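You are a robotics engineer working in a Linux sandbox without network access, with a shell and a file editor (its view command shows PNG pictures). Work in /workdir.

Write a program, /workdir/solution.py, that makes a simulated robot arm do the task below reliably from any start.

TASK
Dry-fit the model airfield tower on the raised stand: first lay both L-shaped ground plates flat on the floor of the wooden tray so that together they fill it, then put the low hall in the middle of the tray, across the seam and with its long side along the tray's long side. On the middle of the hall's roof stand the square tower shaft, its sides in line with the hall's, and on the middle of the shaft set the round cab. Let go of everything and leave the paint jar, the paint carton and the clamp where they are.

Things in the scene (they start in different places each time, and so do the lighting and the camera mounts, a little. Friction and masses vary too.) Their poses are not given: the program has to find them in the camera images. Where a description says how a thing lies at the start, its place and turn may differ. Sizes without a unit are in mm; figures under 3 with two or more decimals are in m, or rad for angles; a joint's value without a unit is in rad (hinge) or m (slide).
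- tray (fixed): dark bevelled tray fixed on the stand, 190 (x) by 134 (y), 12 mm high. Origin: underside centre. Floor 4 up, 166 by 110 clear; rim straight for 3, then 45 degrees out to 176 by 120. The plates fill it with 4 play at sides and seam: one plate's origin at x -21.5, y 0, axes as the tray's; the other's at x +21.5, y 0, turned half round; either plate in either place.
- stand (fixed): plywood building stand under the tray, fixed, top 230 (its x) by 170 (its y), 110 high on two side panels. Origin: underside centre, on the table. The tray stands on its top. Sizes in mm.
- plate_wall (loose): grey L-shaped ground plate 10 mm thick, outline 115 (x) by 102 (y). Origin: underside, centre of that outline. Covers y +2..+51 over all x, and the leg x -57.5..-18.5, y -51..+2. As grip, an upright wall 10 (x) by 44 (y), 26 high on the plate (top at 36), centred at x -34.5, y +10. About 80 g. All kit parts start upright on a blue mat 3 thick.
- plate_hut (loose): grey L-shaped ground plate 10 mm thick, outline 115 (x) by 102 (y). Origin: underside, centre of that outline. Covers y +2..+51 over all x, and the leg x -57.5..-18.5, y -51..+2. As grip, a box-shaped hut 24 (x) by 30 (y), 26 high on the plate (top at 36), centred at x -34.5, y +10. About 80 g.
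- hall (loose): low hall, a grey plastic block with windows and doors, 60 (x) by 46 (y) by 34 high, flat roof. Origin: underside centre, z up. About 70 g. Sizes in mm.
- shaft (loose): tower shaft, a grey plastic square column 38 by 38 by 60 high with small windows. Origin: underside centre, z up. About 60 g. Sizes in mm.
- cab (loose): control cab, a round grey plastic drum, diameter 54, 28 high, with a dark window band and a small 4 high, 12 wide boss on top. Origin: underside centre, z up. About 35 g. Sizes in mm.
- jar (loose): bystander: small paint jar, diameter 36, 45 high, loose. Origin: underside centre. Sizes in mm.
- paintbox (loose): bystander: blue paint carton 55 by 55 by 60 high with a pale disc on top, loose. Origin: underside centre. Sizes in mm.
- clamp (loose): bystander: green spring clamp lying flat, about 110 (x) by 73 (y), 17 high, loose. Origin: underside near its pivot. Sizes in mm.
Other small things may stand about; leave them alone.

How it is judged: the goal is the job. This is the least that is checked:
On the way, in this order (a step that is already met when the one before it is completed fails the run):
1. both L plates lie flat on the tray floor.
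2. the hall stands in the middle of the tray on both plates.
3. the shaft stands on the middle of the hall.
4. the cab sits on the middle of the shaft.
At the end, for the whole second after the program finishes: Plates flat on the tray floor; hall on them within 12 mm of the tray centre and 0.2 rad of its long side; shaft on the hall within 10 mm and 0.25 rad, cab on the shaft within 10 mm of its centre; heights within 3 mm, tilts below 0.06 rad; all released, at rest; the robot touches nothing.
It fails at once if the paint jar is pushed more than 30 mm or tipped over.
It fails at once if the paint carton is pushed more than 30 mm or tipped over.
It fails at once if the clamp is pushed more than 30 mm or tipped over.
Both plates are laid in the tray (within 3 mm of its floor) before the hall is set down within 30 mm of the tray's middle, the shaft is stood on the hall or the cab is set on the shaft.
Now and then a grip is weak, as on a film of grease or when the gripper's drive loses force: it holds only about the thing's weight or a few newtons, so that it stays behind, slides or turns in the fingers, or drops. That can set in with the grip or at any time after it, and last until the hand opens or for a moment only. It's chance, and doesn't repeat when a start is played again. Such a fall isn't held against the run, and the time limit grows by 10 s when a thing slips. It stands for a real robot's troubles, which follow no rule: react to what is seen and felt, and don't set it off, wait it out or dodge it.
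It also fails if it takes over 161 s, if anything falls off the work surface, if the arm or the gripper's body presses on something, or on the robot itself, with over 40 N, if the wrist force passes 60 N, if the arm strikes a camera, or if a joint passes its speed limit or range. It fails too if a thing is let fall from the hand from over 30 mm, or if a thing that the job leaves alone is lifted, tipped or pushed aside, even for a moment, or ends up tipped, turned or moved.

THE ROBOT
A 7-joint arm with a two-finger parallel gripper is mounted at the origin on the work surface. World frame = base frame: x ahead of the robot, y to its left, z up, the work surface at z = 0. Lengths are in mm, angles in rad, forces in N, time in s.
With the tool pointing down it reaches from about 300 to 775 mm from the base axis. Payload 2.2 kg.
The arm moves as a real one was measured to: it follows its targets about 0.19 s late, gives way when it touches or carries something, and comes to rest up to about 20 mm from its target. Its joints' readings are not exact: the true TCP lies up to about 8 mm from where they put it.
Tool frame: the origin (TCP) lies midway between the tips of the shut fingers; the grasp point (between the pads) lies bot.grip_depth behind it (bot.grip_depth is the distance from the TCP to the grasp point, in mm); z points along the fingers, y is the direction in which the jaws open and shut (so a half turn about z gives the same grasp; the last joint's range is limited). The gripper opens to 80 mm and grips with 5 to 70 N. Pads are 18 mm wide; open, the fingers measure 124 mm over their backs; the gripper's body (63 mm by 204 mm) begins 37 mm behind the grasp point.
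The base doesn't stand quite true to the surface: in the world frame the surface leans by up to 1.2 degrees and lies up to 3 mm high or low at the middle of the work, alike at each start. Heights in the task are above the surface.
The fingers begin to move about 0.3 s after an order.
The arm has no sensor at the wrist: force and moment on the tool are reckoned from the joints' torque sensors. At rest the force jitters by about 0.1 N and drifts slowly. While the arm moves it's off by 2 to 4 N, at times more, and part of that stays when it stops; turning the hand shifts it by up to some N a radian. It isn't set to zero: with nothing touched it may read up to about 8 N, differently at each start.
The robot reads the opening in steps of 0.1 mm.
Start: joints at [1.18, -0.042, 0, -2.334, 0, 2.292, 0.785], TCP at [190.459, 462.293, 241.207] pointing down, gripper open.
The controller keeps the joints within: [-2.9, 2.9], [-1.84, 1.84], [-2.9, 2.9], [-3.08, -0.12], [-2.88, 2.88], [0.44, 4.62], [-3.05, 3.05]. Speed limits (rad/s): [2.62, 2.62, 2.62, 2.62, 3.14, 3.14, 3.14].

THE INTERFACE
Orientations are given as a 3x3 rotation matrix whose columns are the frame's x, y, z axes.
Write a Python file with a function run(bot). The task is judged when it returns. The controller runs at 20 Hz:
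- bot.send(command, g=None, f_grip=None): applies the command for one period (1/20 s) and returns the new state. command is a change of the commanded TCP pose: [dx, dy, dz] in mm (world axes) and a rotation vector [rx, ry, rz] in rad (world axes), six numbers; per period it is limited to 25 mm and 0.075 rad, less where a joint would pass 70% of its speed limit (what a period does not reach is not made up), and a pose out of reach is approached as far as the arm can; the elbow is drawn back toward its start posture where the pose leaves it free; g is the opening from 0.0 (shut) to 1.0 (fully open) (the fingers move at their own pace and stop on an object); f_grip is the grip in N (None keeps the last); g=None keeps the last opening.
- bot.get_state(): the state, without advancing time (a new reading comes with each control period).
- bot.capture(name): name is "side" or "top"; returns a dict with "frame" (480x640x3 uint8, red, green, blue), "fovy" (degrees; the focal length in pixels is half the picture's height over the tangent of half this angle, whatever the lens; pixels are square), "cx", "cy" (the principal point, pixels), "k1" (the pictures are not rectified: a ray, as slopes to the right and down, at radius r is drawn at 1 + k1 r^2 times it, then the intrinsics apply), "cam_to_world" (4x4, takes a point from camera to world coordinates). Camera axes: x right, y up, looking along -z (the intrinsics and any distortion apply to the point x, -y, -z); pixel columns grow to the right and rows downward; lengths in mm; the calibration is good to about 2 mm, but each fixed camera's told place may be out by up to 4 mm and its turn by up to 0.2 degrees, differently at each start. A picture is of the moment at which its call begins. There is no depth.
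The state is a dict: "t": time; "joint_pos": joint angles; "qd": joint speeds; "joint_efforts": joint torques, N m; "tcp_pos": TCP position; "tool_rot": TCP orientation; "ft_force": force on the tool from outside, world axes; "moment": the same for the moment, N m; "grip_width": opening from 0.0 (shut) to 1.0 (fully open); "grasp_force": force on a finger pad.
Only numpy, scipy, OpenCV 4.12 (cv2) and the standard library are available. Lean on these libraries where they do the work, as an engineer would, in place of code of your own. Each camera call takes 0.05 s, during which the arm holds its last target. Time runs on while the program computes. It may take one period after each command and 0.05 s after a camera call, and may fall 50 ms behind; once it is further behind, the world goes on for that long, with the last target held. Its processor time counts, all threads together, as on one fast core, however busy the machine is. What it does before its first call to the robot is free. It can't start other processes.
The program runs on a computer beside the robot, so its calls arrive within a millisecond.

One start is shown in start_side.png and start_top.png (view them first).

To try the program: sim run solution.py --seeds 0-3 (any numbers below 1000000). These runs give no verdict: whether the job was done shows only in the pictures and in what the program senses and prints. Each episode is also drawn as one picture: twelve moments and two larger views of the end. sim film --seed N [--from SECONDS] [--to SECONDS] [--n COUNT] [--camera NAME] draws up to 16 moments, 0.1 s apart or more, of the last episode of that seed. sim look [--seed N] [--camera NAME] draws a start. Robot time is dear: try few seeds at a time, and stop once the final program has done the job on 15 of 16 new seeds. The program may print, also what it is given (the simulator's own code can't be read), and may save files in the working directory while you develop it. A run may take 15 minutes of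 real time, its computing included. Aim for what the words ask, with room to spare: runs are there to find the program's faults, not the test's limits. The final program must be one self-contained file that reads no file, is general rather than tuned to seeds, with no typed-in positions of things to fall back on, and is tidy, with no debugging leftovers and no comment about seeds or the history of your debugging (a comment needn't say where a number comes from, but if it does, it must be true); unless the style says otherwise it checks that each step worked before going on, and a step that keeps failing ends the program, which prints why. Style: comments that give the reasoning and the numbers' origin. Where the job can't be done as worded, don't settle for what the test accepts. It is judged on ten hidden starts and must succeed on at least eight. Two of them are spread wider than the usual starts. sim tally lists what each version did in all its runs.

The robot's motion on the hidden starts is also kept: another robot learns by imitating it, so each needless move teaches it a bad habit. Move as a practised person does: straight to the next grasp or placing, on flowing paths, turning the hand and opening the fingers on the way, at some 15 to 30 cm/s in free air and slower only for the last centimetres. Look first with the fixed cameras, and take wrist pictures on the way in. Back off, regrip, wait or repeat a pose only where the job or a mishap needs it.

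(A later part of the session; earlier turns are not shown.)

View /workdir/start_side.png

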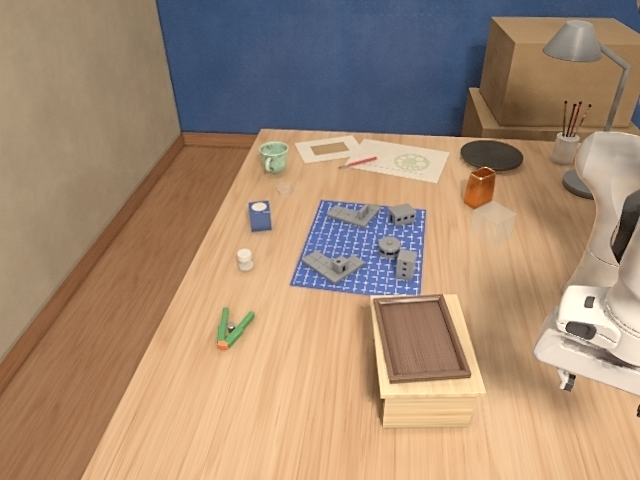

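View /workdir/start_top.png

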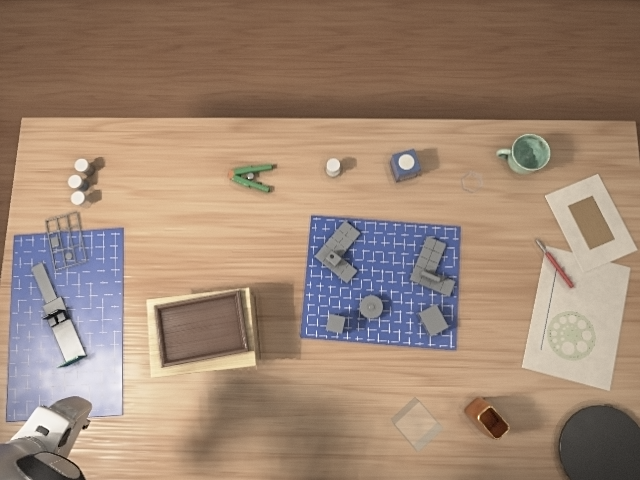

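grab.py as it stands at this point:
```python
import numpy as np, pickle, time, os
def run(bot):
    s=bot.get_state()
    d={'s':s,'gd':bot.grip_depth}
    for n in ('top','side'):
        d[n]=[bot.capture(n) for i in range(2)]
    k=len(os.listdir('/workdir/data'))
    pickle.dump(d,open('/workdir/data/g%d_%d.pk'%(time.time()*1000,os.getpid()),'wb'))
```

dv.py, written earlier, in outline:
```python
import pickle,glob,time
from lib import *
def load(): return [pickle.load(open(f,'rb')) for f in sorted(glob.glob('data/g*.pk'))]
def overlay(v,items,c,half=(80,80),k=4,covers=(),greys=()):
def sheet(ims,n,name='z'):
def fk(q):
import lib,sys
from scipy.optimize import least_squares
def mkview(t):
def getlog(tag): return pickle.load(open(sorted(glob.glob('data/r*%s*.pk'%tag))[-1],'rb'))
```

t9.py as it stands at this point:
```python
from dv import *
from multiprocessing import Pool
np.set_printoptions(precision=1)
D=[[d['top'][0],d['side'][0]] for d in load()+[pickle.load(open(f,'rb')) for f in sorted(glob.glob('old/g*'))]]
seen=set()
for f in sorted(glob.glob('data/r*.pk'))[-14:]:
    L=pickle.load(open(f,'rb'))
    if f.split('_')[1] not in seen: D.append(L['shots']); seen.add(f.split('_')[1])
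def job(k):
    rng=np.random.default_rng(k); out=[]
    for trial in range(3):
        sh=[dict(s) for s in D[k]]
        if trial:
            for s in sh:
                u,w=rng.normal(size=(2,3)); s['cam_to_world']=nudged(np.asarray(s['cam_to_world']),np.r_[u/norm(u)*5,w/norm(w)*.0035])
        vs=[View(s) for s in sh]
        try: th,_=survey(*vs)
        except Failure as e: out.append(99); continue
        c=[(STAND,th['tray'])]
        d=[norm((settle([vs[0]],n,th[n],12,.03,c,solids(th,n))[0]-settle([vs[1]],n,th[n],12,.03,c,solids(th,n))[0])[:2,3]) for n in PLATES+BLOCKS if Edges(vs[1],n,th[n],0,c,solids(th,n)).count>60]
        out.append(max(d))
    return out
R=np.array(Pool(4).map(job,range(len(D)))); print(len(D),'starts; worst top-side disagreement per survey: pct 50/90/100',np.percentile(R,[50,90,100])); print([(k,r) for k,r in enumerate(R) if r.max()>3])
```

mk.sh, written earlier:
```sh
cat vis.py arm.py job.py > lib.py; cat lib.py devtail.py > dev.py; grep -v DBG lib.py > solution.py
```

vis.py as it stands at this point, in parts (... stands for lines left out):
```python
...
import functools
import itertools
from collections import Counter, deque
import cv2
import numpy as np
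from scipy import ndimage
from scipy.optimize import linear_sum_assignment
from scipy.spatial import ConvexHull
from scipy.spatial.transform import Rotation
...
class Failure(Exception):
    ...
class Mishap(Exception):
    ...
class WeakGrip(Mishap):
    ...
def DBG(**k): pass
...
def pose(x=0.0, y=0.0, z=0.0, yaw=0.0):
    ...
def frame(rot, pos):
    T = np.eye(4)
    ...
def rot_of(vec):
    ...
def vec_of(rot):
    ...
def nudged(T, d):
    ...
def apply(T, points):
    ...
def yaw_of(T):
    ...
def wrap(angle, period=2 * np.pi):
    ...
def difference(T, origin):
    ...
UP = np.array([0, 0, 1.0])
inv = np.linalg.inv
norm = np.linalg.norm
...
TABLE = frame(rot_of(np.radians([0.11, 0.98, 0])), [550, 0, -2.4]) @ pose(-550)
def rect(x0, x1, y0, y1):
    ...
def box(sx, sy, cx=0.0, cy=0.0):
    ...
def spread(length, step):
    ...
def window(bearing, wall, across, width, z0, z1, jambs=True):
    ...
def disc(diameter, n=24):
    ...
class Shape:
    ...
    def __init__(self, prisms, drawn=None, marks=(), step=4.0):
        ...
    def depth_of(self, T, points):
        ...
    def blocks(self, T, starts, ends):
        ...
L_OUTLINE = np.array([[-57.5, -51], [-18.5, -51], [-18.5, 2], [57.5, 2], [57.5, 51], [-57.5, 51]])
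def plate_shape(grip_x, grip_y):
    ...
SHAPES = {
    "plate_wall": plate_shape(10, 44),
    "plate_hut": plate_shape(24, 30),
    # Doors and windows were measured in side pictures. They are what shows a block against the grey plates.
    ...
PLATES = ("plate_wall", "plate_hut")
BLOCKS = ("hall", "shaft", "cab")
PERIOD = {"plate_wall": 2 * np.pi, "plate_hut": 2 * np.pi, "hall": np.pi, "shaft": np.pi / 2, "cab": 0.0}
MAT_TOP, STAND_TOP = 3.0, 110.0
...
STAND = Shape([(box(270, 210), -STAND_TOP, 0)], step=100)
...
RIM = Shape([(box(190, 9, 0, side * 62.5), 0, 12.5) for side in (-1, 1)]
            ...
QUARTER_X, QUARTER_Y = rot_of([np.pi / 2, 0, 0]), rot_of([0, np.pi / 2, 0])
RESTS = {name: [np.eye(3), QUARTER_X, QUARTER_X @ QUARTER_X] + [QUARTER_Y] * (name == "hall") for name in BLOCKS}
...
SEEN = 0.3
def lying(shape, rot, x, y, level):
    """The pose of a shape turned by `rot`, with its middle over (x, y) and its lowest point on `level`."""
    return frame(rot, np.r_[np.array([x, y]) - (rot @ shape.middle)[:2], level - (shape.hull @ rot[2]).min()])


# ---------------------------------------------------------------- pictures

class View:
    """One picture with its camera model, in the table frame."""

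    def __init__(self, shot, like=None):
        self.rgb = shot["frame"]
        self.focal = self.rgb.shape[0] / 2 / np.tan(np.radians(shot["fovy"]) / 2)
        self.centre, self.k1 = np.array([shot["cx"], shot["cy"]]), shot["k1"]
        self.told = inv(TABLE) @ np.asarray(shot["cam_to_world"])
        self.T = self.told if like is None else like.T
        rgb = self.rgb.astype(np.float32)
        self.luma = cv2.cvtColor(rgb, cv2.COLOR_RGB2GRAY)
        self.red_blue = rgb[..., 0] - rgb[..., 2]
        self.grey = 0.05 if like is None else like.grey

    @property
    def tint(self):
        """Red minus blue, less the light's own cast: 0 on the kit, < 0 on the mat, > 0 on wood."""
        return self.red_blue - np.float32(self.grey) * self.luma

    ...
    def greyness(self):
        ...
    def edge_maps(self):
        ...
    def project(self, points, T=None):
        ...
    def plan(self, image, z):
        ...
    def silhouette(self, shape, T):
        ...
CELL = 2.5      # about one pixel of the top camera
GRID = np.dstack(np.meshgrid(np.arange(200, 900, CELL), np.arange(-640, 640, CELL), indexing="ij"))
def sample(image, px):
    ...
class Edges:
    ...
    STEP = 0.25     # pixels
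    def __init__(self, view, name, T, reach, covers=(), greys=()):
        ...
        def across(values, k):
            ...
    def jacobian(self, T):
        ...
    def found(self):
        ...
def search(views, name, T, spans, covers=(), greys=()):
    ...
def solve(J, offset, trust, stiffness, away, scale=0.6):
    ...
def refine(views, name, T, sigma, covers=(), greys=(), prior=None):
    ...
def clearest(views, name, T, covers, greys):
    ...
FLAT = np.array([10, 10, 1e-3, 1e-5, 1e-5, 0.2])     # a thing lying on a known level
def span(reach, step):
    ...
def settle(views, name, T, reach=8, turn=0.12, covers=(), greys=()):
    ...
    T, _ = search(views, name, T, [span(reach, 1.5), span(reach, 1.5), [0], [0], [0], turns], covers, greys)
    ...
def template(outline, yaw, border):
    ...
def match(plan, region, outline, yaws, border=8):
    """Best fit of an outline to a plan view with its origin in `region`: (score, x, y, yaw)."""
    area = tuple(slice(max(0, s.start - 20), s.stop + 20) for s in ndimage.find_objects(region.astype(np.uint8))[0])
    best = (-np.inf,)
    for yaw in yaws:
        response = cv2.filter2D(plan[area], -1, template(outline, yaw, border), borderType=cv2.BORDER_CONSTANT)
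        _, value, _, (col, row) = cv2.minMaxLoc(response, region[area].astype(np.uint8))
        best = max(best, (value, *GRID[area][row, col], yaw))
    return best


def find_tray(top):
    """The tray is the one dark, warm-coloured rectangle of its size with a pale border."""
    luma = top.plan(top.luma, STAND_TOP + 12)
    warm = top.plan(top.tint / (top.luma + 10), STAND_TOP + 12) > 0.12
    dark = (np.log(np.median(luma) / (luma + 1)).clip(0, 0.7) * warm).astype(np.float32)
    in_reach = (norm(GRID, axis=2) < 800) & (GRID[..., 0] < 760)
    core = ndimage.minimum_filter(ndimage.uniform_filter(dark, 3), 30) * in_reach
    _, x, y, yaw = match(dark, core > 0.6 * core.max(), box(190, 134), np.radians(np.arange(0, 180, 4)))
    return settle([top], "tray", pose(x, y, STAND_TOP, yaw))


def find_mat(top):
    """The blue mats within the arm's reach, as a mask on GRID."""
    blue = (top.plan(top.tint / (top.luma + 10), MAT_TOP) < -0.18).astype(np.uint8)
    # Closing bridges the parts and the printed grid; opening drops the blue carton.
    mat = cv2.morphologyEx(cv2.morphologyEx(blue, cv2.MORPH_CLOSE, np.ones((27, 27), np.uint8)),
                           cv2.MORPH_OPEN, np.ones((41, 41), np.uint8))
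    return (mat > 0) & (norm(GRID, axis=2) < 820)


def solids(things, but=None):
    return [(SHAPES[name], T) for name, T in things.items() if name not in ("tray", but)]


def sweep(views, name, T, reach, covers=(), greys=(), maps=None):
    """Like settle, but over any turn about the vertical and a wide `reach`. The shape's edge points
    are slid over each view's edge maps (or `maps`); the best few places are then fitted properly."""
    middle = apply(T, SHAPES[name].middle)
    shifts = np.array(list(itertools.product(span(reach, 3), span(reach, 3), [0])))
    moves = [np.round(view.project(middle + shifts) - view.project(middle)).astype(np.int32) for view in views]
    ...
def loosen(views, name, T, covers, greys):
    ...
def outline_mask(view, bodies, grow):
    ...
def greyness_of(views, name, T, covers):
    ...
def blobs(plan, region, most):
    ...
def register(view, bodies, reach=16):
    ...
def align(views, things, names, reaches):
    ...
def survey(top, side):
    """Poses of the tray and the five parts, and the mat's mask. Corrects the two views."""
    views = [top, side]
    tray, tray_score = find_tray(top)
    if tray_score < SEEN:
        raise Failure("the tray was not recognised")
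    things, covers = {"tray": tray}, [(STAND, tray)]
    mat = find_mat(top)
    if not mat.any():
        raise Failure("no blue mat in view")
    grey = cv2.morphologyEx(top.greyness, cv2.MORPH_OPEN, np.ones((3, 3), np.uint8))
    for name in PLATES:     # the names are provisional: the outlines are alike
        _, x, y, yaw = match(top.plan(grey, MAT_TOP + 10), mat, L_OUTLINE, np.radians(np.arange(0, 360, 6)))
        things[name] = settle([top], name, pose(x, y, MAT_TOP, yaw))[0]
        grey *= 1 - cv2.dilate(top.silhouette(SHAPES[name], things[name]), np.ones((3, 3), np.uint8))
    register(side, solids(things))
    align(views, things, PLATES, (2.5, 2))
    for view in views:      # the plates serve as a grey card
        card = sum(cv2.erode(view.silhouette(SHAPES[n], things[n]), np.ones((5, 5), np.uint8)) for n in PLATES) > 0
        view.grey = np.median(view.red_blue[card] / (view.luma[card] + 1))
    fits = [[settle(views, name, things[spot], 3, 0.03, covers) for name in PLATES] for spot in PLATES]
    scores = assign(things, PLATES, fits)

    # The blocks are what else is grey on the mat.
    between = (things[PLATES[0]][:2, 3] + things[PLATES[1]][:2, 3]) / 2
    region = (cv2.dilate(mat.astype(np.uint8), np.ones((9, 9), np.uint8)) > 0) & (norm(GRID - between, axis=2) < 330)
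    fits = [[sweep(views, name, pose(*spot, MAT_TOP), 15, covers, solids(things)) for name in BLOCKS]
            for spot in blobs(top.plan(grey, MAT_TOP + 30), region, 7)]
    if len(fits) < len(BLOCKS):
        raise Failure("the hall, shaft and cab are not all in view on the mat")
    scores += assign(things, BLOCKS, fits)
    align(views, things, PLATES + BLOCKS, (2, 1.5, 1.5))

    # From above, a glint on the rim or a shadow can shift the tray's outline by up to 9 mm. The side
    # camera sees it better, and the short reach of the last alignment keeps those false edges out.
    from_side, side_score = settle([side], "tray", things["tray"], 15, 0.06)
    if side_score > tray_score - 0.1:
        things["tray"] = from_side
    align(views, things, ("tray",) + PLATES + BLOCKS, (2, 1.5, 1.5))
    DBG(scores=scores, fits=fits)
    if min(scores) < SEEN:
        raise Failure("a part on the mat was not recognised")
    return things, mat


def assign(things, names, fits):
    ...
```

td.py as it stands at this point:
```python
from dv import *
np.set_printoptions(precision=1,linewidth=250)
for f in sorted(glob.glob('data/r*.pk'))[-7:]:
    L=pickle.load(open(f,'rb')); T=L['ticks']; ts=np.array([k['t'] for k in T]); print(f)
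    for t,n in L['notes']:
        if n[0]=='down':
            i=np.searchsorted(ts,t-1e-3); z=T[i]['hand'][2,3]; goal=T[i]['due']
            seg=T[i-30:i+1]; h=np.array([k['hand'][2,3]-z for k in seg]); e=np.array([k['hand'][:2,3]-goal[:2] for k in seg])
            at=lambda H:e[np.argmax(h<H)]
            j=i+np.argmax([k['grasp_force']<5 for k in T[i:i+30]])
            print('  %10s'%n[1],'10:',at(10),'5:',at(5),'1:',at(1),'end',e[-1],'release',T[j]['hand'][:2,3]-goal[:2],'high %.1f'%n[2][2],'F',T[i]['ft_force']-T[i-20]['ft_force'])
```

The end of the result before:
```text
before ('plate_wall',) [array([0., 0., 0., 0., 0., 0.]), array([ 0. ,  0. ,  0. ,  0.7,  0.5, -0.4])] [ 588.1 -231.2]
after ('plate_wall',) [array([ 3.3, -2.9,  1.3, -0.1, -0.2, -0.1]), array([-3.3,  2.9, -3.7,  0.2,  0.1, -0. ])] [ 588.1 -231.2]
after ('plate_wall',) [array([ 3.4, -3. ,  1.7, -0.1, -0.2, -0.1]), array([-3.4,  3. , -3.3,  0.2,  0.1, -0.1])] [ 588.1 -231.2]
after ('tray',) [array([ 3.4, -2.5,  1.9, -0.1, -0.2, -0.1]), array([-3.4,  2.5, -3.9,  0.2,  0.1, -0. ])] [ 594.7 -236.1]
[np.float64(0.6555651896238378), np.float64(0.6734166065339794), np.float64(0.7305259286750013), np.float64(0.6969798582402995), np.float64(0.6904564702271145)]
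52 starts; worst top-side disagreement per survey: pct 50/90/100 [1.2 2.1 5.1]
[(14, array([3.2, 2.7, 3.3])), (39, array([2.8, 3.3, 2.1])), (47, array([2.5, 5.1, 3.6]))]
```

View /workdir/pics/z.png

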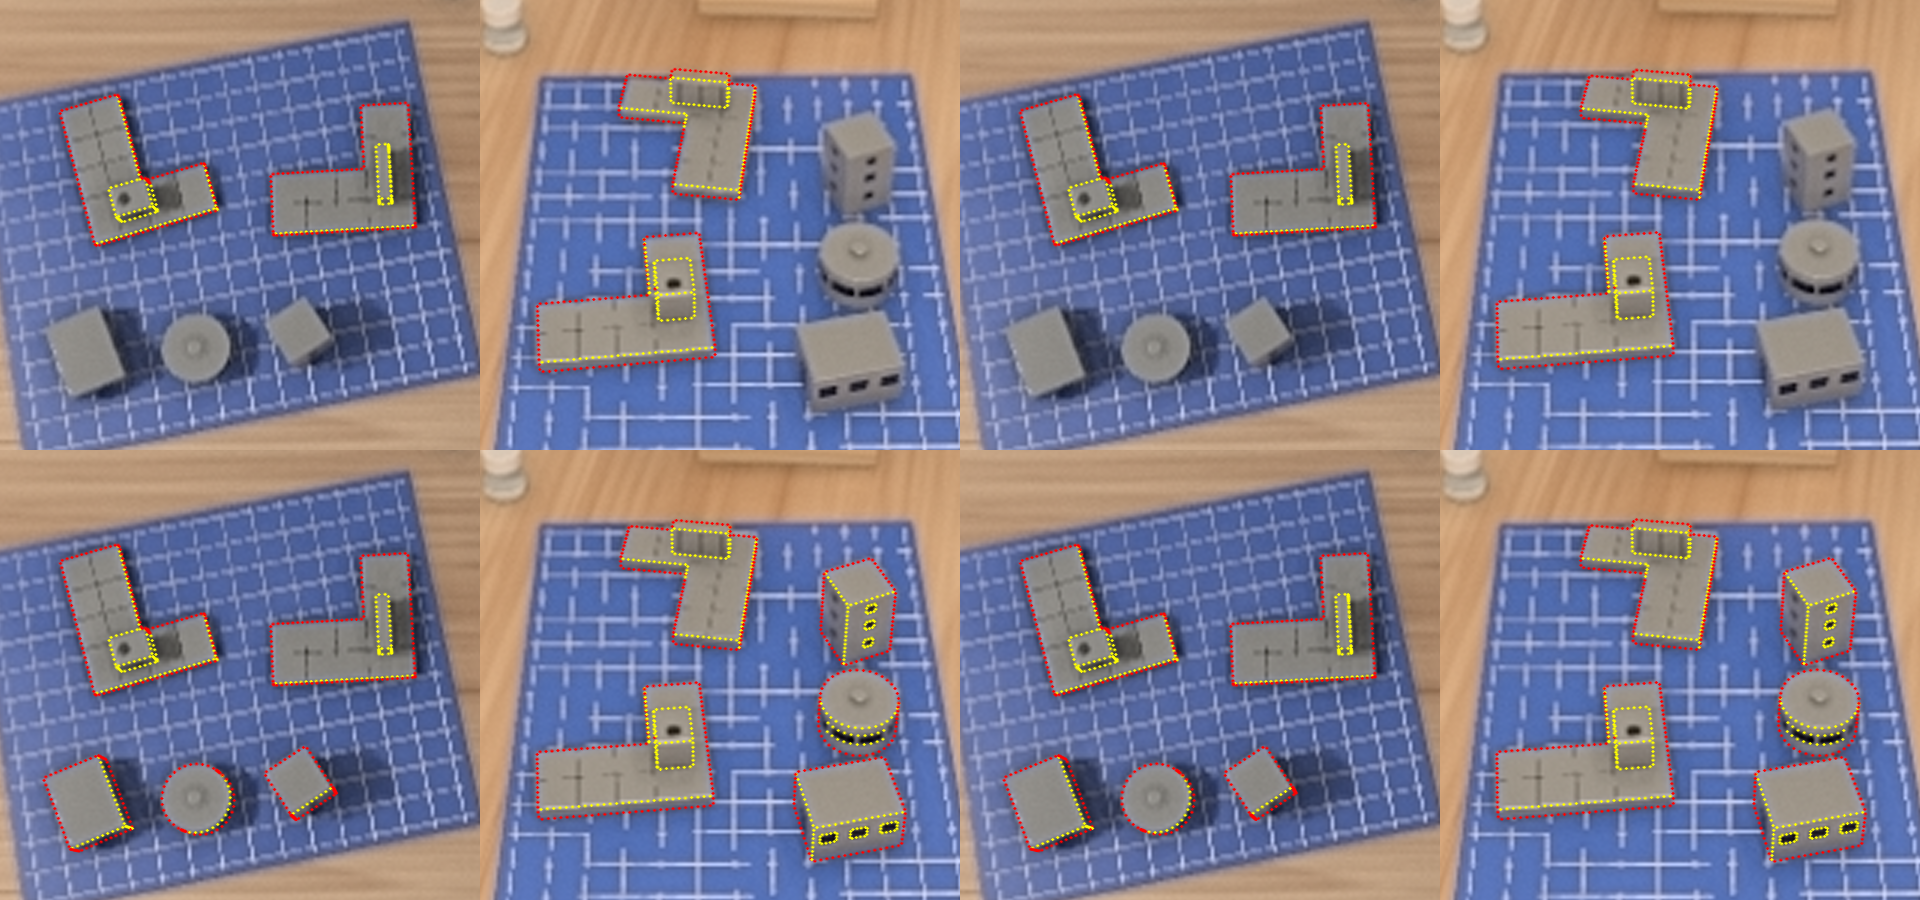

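```bash
cd /workdir && python3 cal.py | tail -3; awk 'length>120' solution.py; md5sum solution.py; sim run solution.py --seeds 110,112,113,114 | grep -v drawn
```

```text
19938_285 [-0.9  0.6] tray top-side [-1.7 -6.7] sc 0.55 0.67
21221_100 
[-0.   0.6] [0.6 0.7]
9214d7fdee5ae68549d43559ba8472be  solution.py
seed 110: ran (39.52 s, 1.12 s of it while the program computed)
  peaks (forces smoothed over 0.04 s; joint_speed as a share of its limit): {'wrist_N': 13.0, 'joint_speed': 0.44}
  printed:
    plate_hut: in place, 2.4 mm from its seat
    plate_wall: in place, 0.8 mm from its seat
    hall: in place, 1.4 mm from its seat
    shaft: in place, 0.8 mm from its seat
    cab: in place, 2.3 mm from its seat
    The tower is built.
seed 112: ran (41.55 s, 1.5 s of it while the program computed)
  peaks (forces smoothed over 0.04 s; joint_speed as a share of its limit): {'wrist_N': 11.75, 'joint_speed': 0.4}
  printed:
    plate_wall: in place, 1.1 mm from its seat
    plate_hut: in place, 0.6 mm from its seat
    hall: in place, 3.5 mm from its seat
    shaft: in place, 2.0 mm from its seat
    cab: in place, 2.1 mm from its seat
    The tower is built.
seed 113: ran (47.33 s, 1.52 s of it while the program computed)
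  peaks (forces smoothed over 0.04 s; joint_speed as a share of its limit): {'wrist_N': 10.6, 'joint_speed': 0.49}
  printed:
    plate_wall: in place, 1.7 mm from its seat
    plate_hut: in place, 1.9 mm from its seat
    hall: in place, 2.6 mm from its seat
    shaft: the grip went weak
    hall: in place, 2.6 mm from its seat
    shaft: the grip went weak
    hall: in place, 2.6 mm from its seat
    shaft: in place, 2.2 mm from its seat
    cab: in place, 3.8 mm from its seat
    The tower is built.
seed 114: ran (1.46 s, 0.06 s of it while the program computed)
  peaks (forces smoothed over 0.04 s; joint_speed as a share of its limit): {'wrist_N': 0.04, 'joint_speed': 0.0}
  printed:
    Stopped: the tray was not recognised
4 run
```

```bash
cd /workdir && sim run grab.py --seeds 114 | tail -1; cat > t10.py <<'E'
from dv import *
d=load()[-1]; top,side=View(d['top'][0]),View(d['side'][0]); T,s=find_tray(top); print(T[:2,3],np.degrees(yaw_of(T)),s)
luma = top.plan(top.luma, STAND_TOP + 12); w=top.plan(top.tint / (top.luma + 10), STAND_TOP + 12)
dark = (np.log(np.median(luma) / (luma + 1)).clip(0, 0.7) * (w>.12))
a=overlay(top,[('tray',T)],top.T[:3,3]+top.T[:3,2]*-1000,(320,240),1); b=side.rgb[...,::-1]
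m=lambda x:cv2.cvtColor(cv2.resize((x[::-1,::-1]*255).clip(0,255).astype(np.uint8),(640,350)),cv2.COLOR_GRAY2BGR)
cv2.imwrite('pics/z.png',np.vstack([np.hstack([a,b]),np.hstack([m(dark/.7),m(w*2)])]))
E
python3 t10.py
```

View /workdir/pics/z.png

```text
1 run
[ 622.63 -292.28] 0.14636174760296886 0.15949493031390738
```

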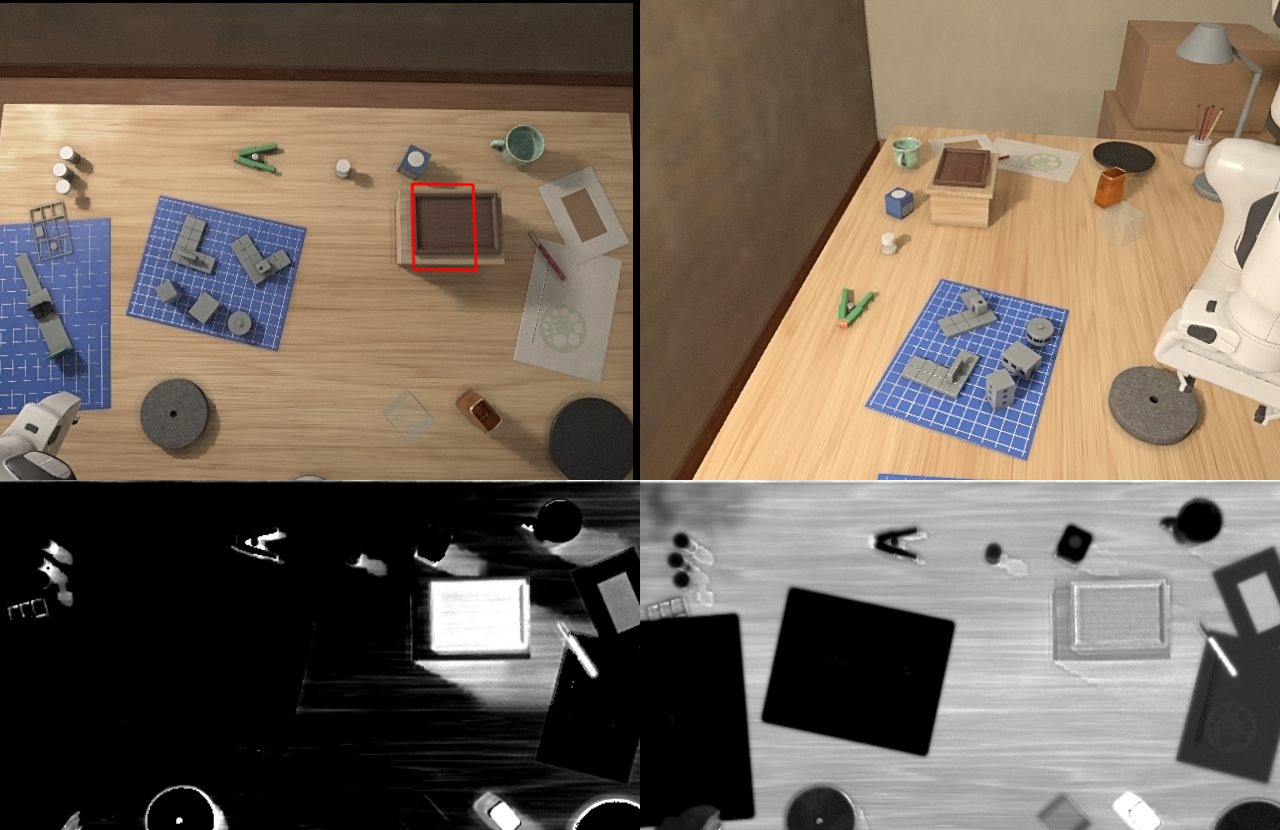

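```bash
cd /workdir && cat > t11.py <<'E'
from dv import *
np.set_printoptions(precision=2)
D=load(); d=D[-1]; top=View(d['top'][0])
luma = top.plan(top.luma, STAND_TOP + 12); warm=top.plan(top.tint / (top.luma + 10), STAND_TOP + 12)>.12
dark = (np.log(np.median(luma) / (luma + 1)).clip(0, 0.7) * warm).astype(np.float32)
in_reach = (norm(GRID, axis=2) < 800) & (GRID[..., 0] < 760)
core = ndimage.minimum_filter(ndimage.uniform_filter(dark, 3), 30) * in_reach; R=core>.6*core.max()
print(core.max(),GRID[R].min(0),GRID[R].max(0))
for yaw in (0,45,88,90,92): print(yaw,match(dark,R,box(190,134),np.radians([yaw])))
E
python3 t11.py; python3 - <<'E'
def sub(f,a,b):
    s=open(f).read(); assert s.count(a)==1,(f,a,s.count(a)); open(f,'w').write(s.replace(a,b))
sub('/workdir/vis.py','''    area = tuple(slice(max(0, s.start - 20), s.stop + 20) for s in ndimage.find_objects(region.astype(np.uint8))[0])
''','''    half = len(template(outline, 0, border)) // 2
    area = tuple(slice(max(0, s.start - half), s.stop + half) for s in ndimage.find_objects(region.astype(np.uint8))[0])
''')
E
sh mk.sh; python3 t11.py
```

```text
0.67618096 [ 592.5 -385. ] [ 662.5 -260. ]
0 (0.34952017664909363, np.float64(617.5), np.float64(-287.5), np.float64(0.0))
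45 (0.2784295380115509, np.float64(627.5), np.float64(-305.0), np.float64(0.7853981633974483))
88 (0.31657931208610535, np.float64(615.0), np.float64(-305.0), np.float64(1.53588974175501))
90 (0.35289862751960754, np.float64(630.0), np.float64(-305.0), np.float64(1.5707963267948966))
92 (0.334850937128067, np.float64(630.0), np.float64(-305.0), np.float64(1.6057029118347832))
0.67618096 [ 592.5 -385. ] [ 662.5 -260. ]
0 (0.33571764826774597, np.float64(645.0), np.float64(-287.5), np.float64(0.0))
45 (0.20983825623989105, np.float64(655.0), np.float64(-322.5), np.float64(0.7853981633974483))
88 (0.30463823676109314, np.float64(632.5), np.float64(-305.0), np.float64(1.53588974175501))
90 (0.3472347855567932, np.float64(630.0), np.float64(-305.0), np.float64(1.5707963267948966))
92 (0.3299202620983124, np.float64(630.0), np.float64(-305.0), np.float64(1.6057029118347832))
```

```bash
cd /workdir && python3 - <<'E'
def sub(f,a,b):
    s=open(f).read(); assert s.count(a)==1,(f,a,s.count(a)); open(f,'w').write(s.replace(a,b))
sub('vis.py','''    _, x, y, yaw = match(dark, core > 0.6 * core.max(), box(190, 134), np.radians(np.arange(0, 180, 4)))
    return settle([top], "tray", pose(x, y, STAND_TOP, yaw))
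''','''    # In dim light its shadow is as dark and blurs the outline, so the edges decide between six rough fits.
    rough = [match(dark, core > 0.6 * core.max(), box(190, 134), yaws)
             for yaws in np.radians(np.arange(0, 180, 5)).reshape(6, -1)]
    return max((settle([top], "tray", pose(x, y, STAND_TOP, yaw), 21, 0.15) for _, x, y, yaw in rough),
               key=lambda fit: fit[1])
''')
E
sh mk.sh; cat > t12.py <<'E'
from dv import *
from multiprocessing import Pool
np.set_printoptions(precision=2)
D=[[d['top'][0],d['side'][0]] for d in load()+[pickle.load(open(f,'rb')) for f in sorted(glob.glob('old/g*'))]]
seen=set()
for f in sorted(glob.glob('data/r*.pk'))[-14:]:
    L=pickle.load(open(f,'rb'))
    if f.split('_')[1] not in seen: D.append(L['shots']); seen.add(f.split('_')[1])
def job(k):
    rng=np.random.default_rng(k); out=[]
    for trial in range(4):
        sh=[dict(s) for s in D[k]]
        if trial:
            for s in sh:
                g=np.exp(rng.uniform(-.35,.35)*np.linspace(-1,1,640))[None,:,None]*rng.uniform(.7,1.1)*np.exp(rng.uniform(-.06,.06)*np.array([1,0,-1]))
                s['frame']=(255*((s['frame']/255.)**rng.uniform(.8,1.25)*g).clip(0,1)+rng.normal(0,1.5,(480,640,3))).clip(0,255).astype(np.uint8)
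        t=time.process_time()
        try: th,_=survey(*[View(s) for s in sh])
        except Failure as e: out.append(99); print(k,trial,e); continue
        if not trial: ref=th; dt=time.process_time()-t; continue
        e={n:max(norm((th[n]-ref[n])[:2,3]),60*abs(wrap(yaw_of(th[n])-yaw_of(ref[n]),PERIOD.get(n,np.pi))) if n!='cab' else 0) for n in th}
        out.append(max(e.values()))
        if out[-1]>4: print(k,trial,{n:round(v) for n,v in e.items() if v>4})
    return out+[dt]
R=np.array(Pool(4).map(job,range(len(D)))); print(len(D),np.percentile(R[:,:3],[50,90,99]),'time',R[:,3].mean())
E
python3 t10.py; python3 t12.py
```

```text
[ 630.48 -327.4 ] 91.42651641128114 0.5001126176598906
29 3 {'cab': 146}
30 1 the hall, shaft and cab are not all in view on the mat
31 3 the hall, shaft and cab are not all in view on the mat
40 2 the hall, shaft and cab are not all in view on the mat
41 1 the hall, shaft and cab are not all in view on the mat
42 3 the tray was not recognised
43 1 the hall, shaft and cab are not all in view on the mat
53 [  0.46  99.   118.54] time 5.739775765377359
/workdir/lib.py:543: RuntimeWarning: invalid value encountered in divide
  kernel = (inside / inside.sum() - ring / ring.sum()).astype(np.float32)
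numpy/_core/fromnumeric.py:3860: RuntimeWarning: Mean of empty slice.
  return _methods._mean(a, axis=axis, dtype=dtype,
numpy/_core/_methods.py:144: RuntimeWarning: invalid value encountered in divide
  ret = ret.dtype.type(ret / rcount)
/workdir/lib.py:543: RuntimeWarning: invalid value encountered in divide
  kernel = (inside / inside.sum() - ring / ring.sum()).astype(np.float32)
numpy/_core/fromnumeric.py:3860: RuntimeWarning: Mean of empty slice.
  return _methods._mean(a, axis=axis, dtype=dtype,
numpy/_core/_methods.py:144: RuntimeWarning: invalid value encountered in divide
  ret = ret.dtype.type(ret / rcount)
/workdir/lib.py:543: RuntimeWarning: invalid value encountered in divide
  kernel = (inside / inside.sum() - ring / ring.sum()).astype(np.float32)
numpy/_core/fromnumeric.py:3860: RuntimeWarning: Mean of empty slice.
  return _methods._mean(a, axis=axis, dtype=dtype,
numpy/_core/_methods.py:144: RuntimeWarning: invalid value encountered in divide
  ret = ret.dtype.type(ret / rcount)
```

```bash
cd /workdir && cat > t13.py <<'E'
from dv import *
from multiprocessing import Pool
import warnings; warnings.simplefilter('ignore')
np.set_printoptions(precision=2)
D=[[d['top'][0],d['side'][0]] for d in load()+[pickle.load(open(f,'rb')) for f in sorted(glob.glob('old/g*'))]]
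seen=set()
for f in sorted(glob.glob('data/r*.pk'))[-14:]:
    L=pickle.load(open(f,'rb'))
    if f.split('_')[1] not in seen: D.append(L['shots']); seen.add(f.split('_')[1])
KINDS=dict(warm=(0,1,.06,1),cool=(0,1,-.06,1),dim=(0,.65,0,1),slopeL=(.35,1,0,1),slopeR=(-.35,1,0,1),gam=(0,1,0,1.25),haze=(0,1,0,.8))
def shots(k,kind):
    sl,gain,cast,gam=KINDS[kind]; g=np.exp(sl*np.linspace(-1,1,640))[None,:,None]*gain*np.exp(cast*np.array([1,0,-1]))
    return [dict(s,frame=(255*((s['frame']/255.)**gam*g).clip(0,1)).astype(np.uint8)) for s in D[k]]
def job(k):
    vs=[View(s) for s in D[k]]; ref,_=survey(*vs); bad=[]
    for kind in KINDS:
        try: th,_=survey(*[View(s) for s in shots(k,kind)])
        except Failure as e: bad.append((kind,str(e)[:14])); continue
        e={n:max(norm((th[n]-ref[n])[:2,3]),60*abs(wrap(yaw_of(th[n])-yaw_of(ref[n]),PERIOD.get(n,np.pi))) if n!='cab' else 0) for n in th}
        if max(e.values())>4: bad.append((kind,{n:round(v) for n,v in e.items() if v>4}))
    return [v.grey for v in vs],bad
if __name__=='__main__':
    R=Pool(4).map(job,range(len(D))); g=np.array([r[0] for r in R]); print('grey',np.percentile(g,[0,10,50,90,100],axis=0).T)
    for kind in KINDS: print(kind,[(k,b[1]) for k,r in enumerate(R) for b in r[1] if b[0]==kind])
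E
python3 t13.py
```

```text
grey [[-0.02  0.    0.03  0.05  0.06]
 [ 0.02  0.06  0.1   0.13  0.16]]
warm [(0, {'plate_hut': 323}), (3, 'the tray was n'), (6, 'the tray was n'), (8, 'the tray was n'), (17, 'the hall, shaf'), (26, 'the tray was n'), (35, 'the tray was n'), (37, {'plate_wall': 273, 'plate_hut': 20, 'hall': 19, 'shaft': 18, 'cab': 18}), (44, 'the hall, shaf'), (46, 'the tray was n'), (48, 'the tray was n'), (49, 'the hall, shaf')]
cool [(0, 'the hall, shaf'), (1, 'the hall, shaf'), (2, 'a part on the '), (3, 'the hall, shaf'), (4, 'the hall, shaf'), (5, 'the hall, shaf'), (6, 'the hall, shaf'), (7, 'the hall, shaf'), (8, 'the hall, shaf'), (9, 'the hall, shaf'), (10, 'the hall, shaf'), (11, 'the hall, shaf'), (12, 'the hall, shaf'), (13, 'the hall, shaf'), (14, 'the hall, shaf'), (15, 'the hall, shaf'), (16, 'the hall, shaf'), (18, 'a part on the '), (19, 'the hall, shaf'), (21, 'the hall, shaf'), (22, 'the hall, shaf'), (23, 'the hall, shaf'), (24, 'the hall, shaf'), (25, 'a part on the '), (26, 'the hall, shaf'), (27, 'a part on the '), (28, 'the hall, shaf'), (29, 'the hall, shaf'), (30, 'the hall, shaf'), (31, 'the hall, shaf'), (32, 'a part on the '), (33, 'the hall, shaf'), (34, 'the hall, shaf'), (36, 'the hall, shaf'), (37, 'a part on the '), (38, 'the hall, shaf'), (39, 'the hall, shaf'), (40, 'the hall, shaf'), (41, 'the hall, shaf'), (42, 'the hall, shaf'), (43, 'the hall, shaf'), (46, 'the hall, shaf'), (47, 'the hall, shaf'), (48, 'the hall, shaf'), (49, 'the hall, shaf'), (50, 'the hall, shaf'), (51, 'the hall, shaf'), (52, 'the hall, shaf')]
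dim []
slopeL []
slopeR [(6, 'the tray was n'), (8, 'the tray was n'), (14, 'the tray was n'), (26, {'tray': 94}), (35, 'the tray was n'), (40, 'the tray was n'), (41, 'the tray was n'), (46, 'the tray was n'), (50, {'tray': 16})]
gam []
haze []
```

```bash
cd /workdir && python3 - <<'E'
def sub(f,a,b):
    s=open(f).read(); assert s.count(a)==1,(f,a,s.count(a)); open(f,'w').write(s.replace(a,b))
sub('vis.py','''    dark = (np.log(np.median(luma) / (luma + 1)).clip(0, 0.7) * warm).astype(np.float32)
''','''    # Dark means darker than the lit wood round about: the light falls off across the table.
    lit = cv2.resize(ndimage.percentile_filter(luma[::8, ::8], 75, 21), luma.shape[::-1])
    dark = (np.log((lit + 1) / (luma + 1)).clip(0, 0.9) * warm).astype(np.float32)
''')
sub('vis.py','''    @property
    def tint(self):''','''    def balance(self, card):
        """Take the light's cast from pixels that show the grey kit, passing over those of the blue mat."""
        cast = self.red_blue[card] / (self.luma[card] + 1)
        if np.any(cast > BLUE):
            self.grey = np.median(cast[cast > BLUE])

    @property
    def tint(self):''')
sub('vis.py','''class View:
''','''BLUE = -0.2     # (red - blue) / brightness below which a pixel is the mat's


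class View:
''')
s=open('vis.py').read()
i=s.index('def find_mat'); j=s.index('def solids')
s=s[:i]+'''def find_mat(top):
    """The blue mats within the arm's reach, as a mask on GRID. Balances the view on what lies on them."""
    blue = (top.red_blue / (top.luma + 1) < BLUE).astype(np.uint8)
    # Closing bridges the parts and the printed grid; opening drops the blue carton.
    mat = cv2.morphologyEx(cv2.morphologyEx(top.plan(blue, MAT_TOP), cv2.MORPH_CLOSE, np.ones((27, 27), np.uint8)),
                           cv2.MORPH_OPEN, np.ones((41, 41), np.uint8))
    mat = (mat > 0) & (norm(GRID, axis=2) < 820)
    parts = ndimage.binary_erosion(mat & (top.plan(blue, MAT_TOP) == 0), iterations=4)
    columns, rows = np.round(top.project(np.insert(GRID[parts], 2, MAT_TOP, axis=1))).astype(int).T
    top.balance((rows.clip(0, len(blue) - 1), columns.clip(0, blue.shape[1] - 1)))
    return mat


'''+s[j:]
open('vis.py','w').write(s)
sub('vis.py','''    tray, tray_score = find_tray(top)
    if tray_score < SEEN:
        raise Failure("the tray was not recognised")
    things, covers = {"tray": tray}, [(STAND, tray)]
    mat = find_mat(top)
    if not mat.any():
        raise Failure("no blue mat in view")
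''','''    mat = find_mat(top)
    if not mat.any():
        raise Failure("no blue mat in view")
    tray, tray_score = find_tray(top)
    things, covers = {"tray": tray}, [(STAND, tray)]
''')
sub('vis.py','''    register(side, solids(things))
''','''    side.balance(outline_mask(side, solids(things), 0))
    register(side, solids(things))
''')
sub('vis.py','''        card = sum(cv2.erode(view.silhouette(SHAPES[n], things[n]), np.ones((5, 5), np.uint8)) for n in PLATES) > 0
        view.grey = np.median(view.red_blue[card] / (view.luma[card] + 1))
''','''        view.balance(ndimage.binary_erosion(outline_mask(view, solids(things), 0), iterations=2))
''')
sub('vis.py','''    if side_score > tray_score - 0.1:
''','''    if max(side_score, tray_score) < SEEN:
        raise Failure("the tray was not recognised")
    if side_score > tray_score - 0.1:
''')
E
sh mk.sh; python3 t13.py
```

```text
multiprocessing.pool.RemoteTraceback: 
"""
Traceback (most recent call last):
  File "/workdir/t13.py", line 15, in job
    vs=[View(s) for s in D[k]]; ref,_=survey(*vs); bad=[]
                                      ~~~~~~^^^^^
  File "/workdir/lib.py", line 625, in survey
    raise Failure("the tray was not recognised")
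lib.Failure: the tray was not recognised
"""

The above exception was the direct cause of the following exception:

Traceback (most recent call last):
  File "/workdir/t13.py", line 23, in <module>
    R=Pool(4).map(job,range(len(D))); g=np.array([r[0] for r in R]); print('grey',np.percentile(g,[0,10,50,90,100],axis=0).T)
lib.Failure: the tray was not recognised
```

```bash
cd /workdir && cat > t14.py <<'E'
from t13 import *
ims=[]
for k in range(len(D)):
  for kind in [None]+sys.argv[1:]:
    top=View((shots(k,kind) if kind else D[k])[0]); mat=find_mat(top); T,s=find_tray(top)
    if s<.38:
        print(k,kind,top.grey,s,T[:2,3])
        luma = top.plan(top.luma, STAND_TOP + 12); warm=top.plan(top.tint / (top.luma + 10), STAND_TOP + 12)>.12
        lit = cv2.resize(ndimage.percentile_filter(luma[::8, ::8], 75, 21), luma.shape[::-1])
        dark = (np.log((lit + 1) / (luma + 1)).clip(0, 0.9) * warm)
        m=lambda x:cv2.cvtColor((x[::-1,::-1]*255).clip(0,255).astype(np.uint8),cv2.COLOR_GRAY2BGR)
        ims+=[top.plan(top.rgb,122)[::-1,::-1,::-1],m(dark/.9),m(top.plan(top.tint / (top.luma + 10), STAND_TOP + 12)*2)]
sheet(ims[:15],3)
E
python3 t14.py
```

View /workdir/pics/z.png

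```text
23 None 0.019014118 0.13759110899380284 [ 187.8 -582.2]
46 None -0.015337187 0.3759565549236456 [554.11 246.88]
```

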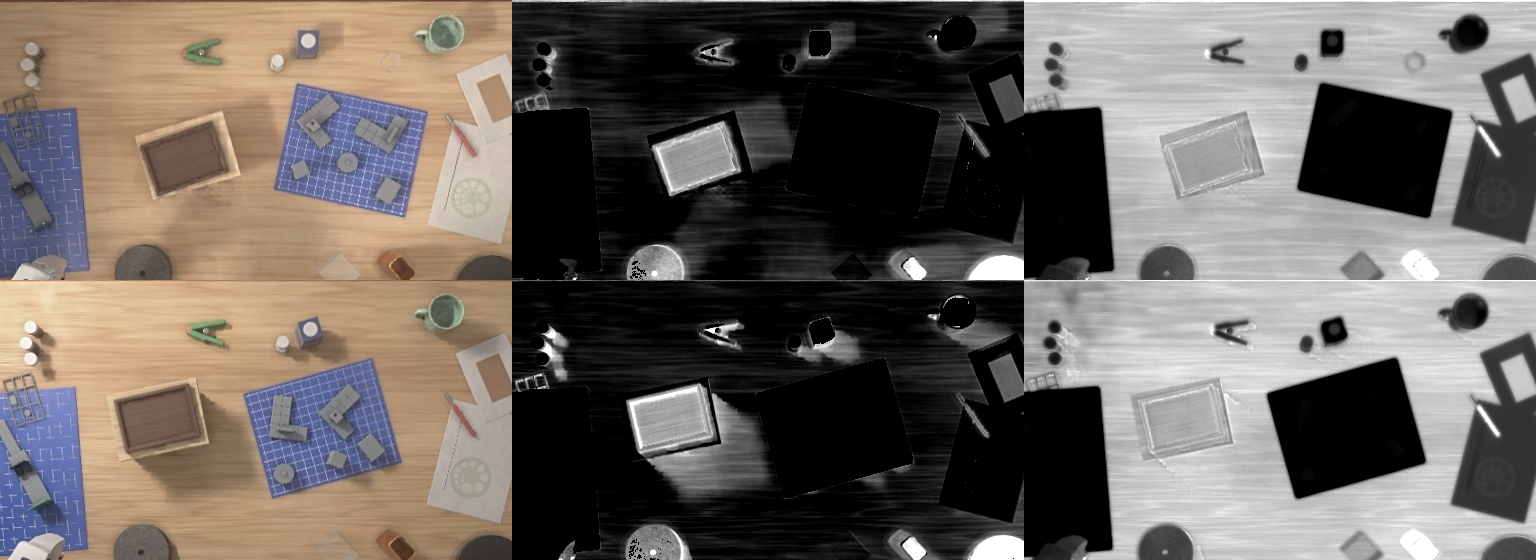

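```bash
cd /workdir && python3 - <<'E'
s=open('vis.py').read()
i=s.index('def find_tray'); j=s.index('def find_mat')
s=s[:i]+'''def find_tray(top):
    """The tray is the one dark, warm-coloured rectangle of its size with a pale border."""
    luma = top.plan(top.luma, STAND_TOP + 12)
    warm = top.plan(top.tint / (top.luma + 10), STAND_TOP + 12) > 0.17     # the tray is near 0.3, dark greys 0.1
    # Dark means darker than the lit wood round about: the light falls off across the table.
    lit = cv2.resize(ndimage.percentile_filter(luma[::8, ::8], 75, 21), luma.shape[::-1])
    dark = (np.log((lit + 1) / (luma + 1)).clip(0, 0.9) * warm).astype(np.float32)
    in_reach = (norm(GRID, axis=2) < 800) & (GRID[..., 0] < 760)
    core = ndimage.minimum_filter(ndimage.uniform_filter(dark, 5), 30, mode="constant") * in_reach
    patches, count = ndimage.label(core > 0.4 * core.max())
    if not count:
        raise Failure("no tray in view")
    # Shadows can be as dark and blur its outline, so the edges decide between rough fits at all turns.
    rough = [match(dark, patches == patch + 1, box(190, 134), yaws)
             for patch in range(count) for yaws in np.radians(np.arange(0, 180, 5)).reshape(6, -1)]
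    return max((settle([top], "tray", pose(x, y, STAND_TOP, yaw), 21, 0.15) for _, x, y, yaw in sorted(rough)[-8:]),
               key=lambda fit: fit[1])


'''+s[j:]
open('vis.py','w').write(s)
E
sh mk.sh; python3 t13.py; python3 - <<'E'
from t13 import *
r=[]
for k in range(len(D)):
    top=View(D[k][0]); find_mat(top); t=time.process_time(); T,s=find_tray(top); dt=time.process_time()-t
    r.append((s,dt,np.median(top.plan(top.tint/(top.luma+10),122)[cells(apply(T,np.c_[box(100,60),[0]*4]))])))
print(np.percentile(r,[0,50,100],axis=0))
E
```

```text
grey [[-0.02  0.    0.03  0.05  0.06]
 [ 0.01  0.05  0.09  0.12  0.15]]
warm []
cool []
dim []
slopeL []
slopeR []
gam []
haze []
[[0.38 1.19 0.26]
 [0.59 2.   0.32]
 [0.68 2.48 0.4 ]]
```

```bash
cd /workdir && python3 - <<'E'
def sub(f,a,b):
    s=open(f).read(); assert s.count(a)==1,(f,a,s.count(a)); open(f,'w').write(s.replace(a,b))
sub('vis.py','''    return max((settle([top], "tray", pose(x, y, STAND_TOP, yaw), 21, 0.15) for _, x, y, yaw in sorted(rough)[-8:]),
               key=lambda fit: fit[1])
''','''    grid = [span(21, 3), span(21, 3), [0], [0], [0], span(0.12, 0.04)]
    fits = [search([top], "tray", pose(x, y, STAND_TOP, yaw), grid) for _, x, y, yaw in sorted(rough)[-8:]]
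    return settle([top], "tray", max(fits, key=lambda fit: fit[1])[0], 6, 0.06)
''')
E
sh mk.sh; python3 t13.py; python3 t9.py; python3 cal.py | tail -1; python3 - <<'E'
from t13 import *
r=[]
for k in range(0,len(D),3):
    top=View(D[k][0]); find_mat(top); t=time.process_time(); T,s=find_tray(top); dt=time.process_time()-t
    t=time.process_time(); survey(*[View(s) for s in D[k]]); r.append((s,dt,time.process_time()-t))
print(np.percentile(r,[0,50,100],axis=0))
E
awk 'length>120' solution.py; sed -n '/^def survey/,/^def assign/p' solution.py
```

```text
grey [[-0.02  0.    0.03  0.05  0.06]
 [ 0.01  0.05  0.09  0.12  0.15]]
warm []
cool []
dim []
slopeL []
slopeR []
gam []
haze []
53 starts; worst top-side disagreement per survey: pct 50/90/100 [1.2 2.1 4.4]
[(14, array([2.9, 2.5, 3.4])), (40, array([2.8, 2.2, 3. ])), (41, array([2.2, 2.1, 3.1])), (48, array([2.8, 1.2, 4.4])), (50, array([2.3, 2.6, 3.1]))]
[-0.   0.6] [0.6 0.7]
[[0.48 0.54 4.55]
 [0.59 0.72 5.39]
 [0.68 1.23 8.48]]
def survey(top, side):
    """Poses of the tray and the five parts, and the mat's mask. Corrects the two views."""
    views = [top, side]
    mat = find_mat(top)
    if not mat.any():
        raise Failure("no blue mat in view")
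    tray, tray_score = find_tray(top)
    things, covers = {"tray": tray}, [(STAND, tray)]
    grey = cv2.morphologyEx(top.greyness, cv2.MORPH_OPEN, np.ones((3, 3), np.uint8))
    for name in PLATES:     # the names are provisional: the outlines are alike
        _, x, y, yaw = match(top.plan(grey, MAT_TOP + 10), mat, L_OUTLINE, np.radians(np.arange(0, 360, 6)))
        things[name] = settle([top], name, pose(x, y, MAT_TOP, yaw))[0]
        grey *= 1 - cv2.dilate(top.silhouette(SHAPES[name], things[name]), np.ones((3, 3), np.uint8))
    side.balance(outline_mask(side, solids(things), 0))
    register(side, solids(things))
    align(views, things, PLATES, (2.5, 2))
    for view in views:      # the plates serve as a grey card
        view.balance(ndimage.binary_erosion(outline_mask(view, solids(things), 0), iterations=2))
    fits = [[settle(views, name, things[spot], 3, 0.03, covers) for name in PLATES] for spot in PLATES]
    scores = assign(things, PLATES, fits)

    # The blocks are what else is grey on the mat.
    between = (things[PLATES[0]][:2, 3] + things[PLATES[1]][:2, 3]) / 2
    region = (cv2.dilate(mat.astype(np.uint8), np.ones((9, 9), np.uint8)) > 0) & (norm(GRID - between, axis=2) < 330)
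    fits = [[sweep(views, name, pose(*spot, MAT_TOP), 15, covers, solids(things)) for name in BLOCKS]
            for spot in blobs(top.plan(grey, MAT_TOP + 30), region, 7)]
    if len(fits) < len(BLOCKS):
        raise Failure("the hall, shaft and cab are not all in view on the mat")
    scores += assign(things, BLOCKS, fits)
    align(views, things, PLATES + BLOCKS, (2, 1.5, 1.5))

    # From above, a glint on the rim or a shadow can shift the tray's outline by up to 9 mm. The side
    # camera sees it better, and the short reach of the last alignment keeps those false edges out.
    from_side, side_score = settle([side], "tray", things["tray"], 15, 0.06)
    if max(side_score, tray_score) < SEEN:
        raise Failure("the tray was not recognised")
    if side_score > tray_score - 0.1:
        things["tray"] = from_side
    align(views, things, ("tray",) + PLATES + BLOCKS, (2, 1.5, 1.5))
    if min(scores) < SEEN:
        raise Failure("a part on the mat was not recognised")
    return things, mat


def assign(things, names, fits):
```

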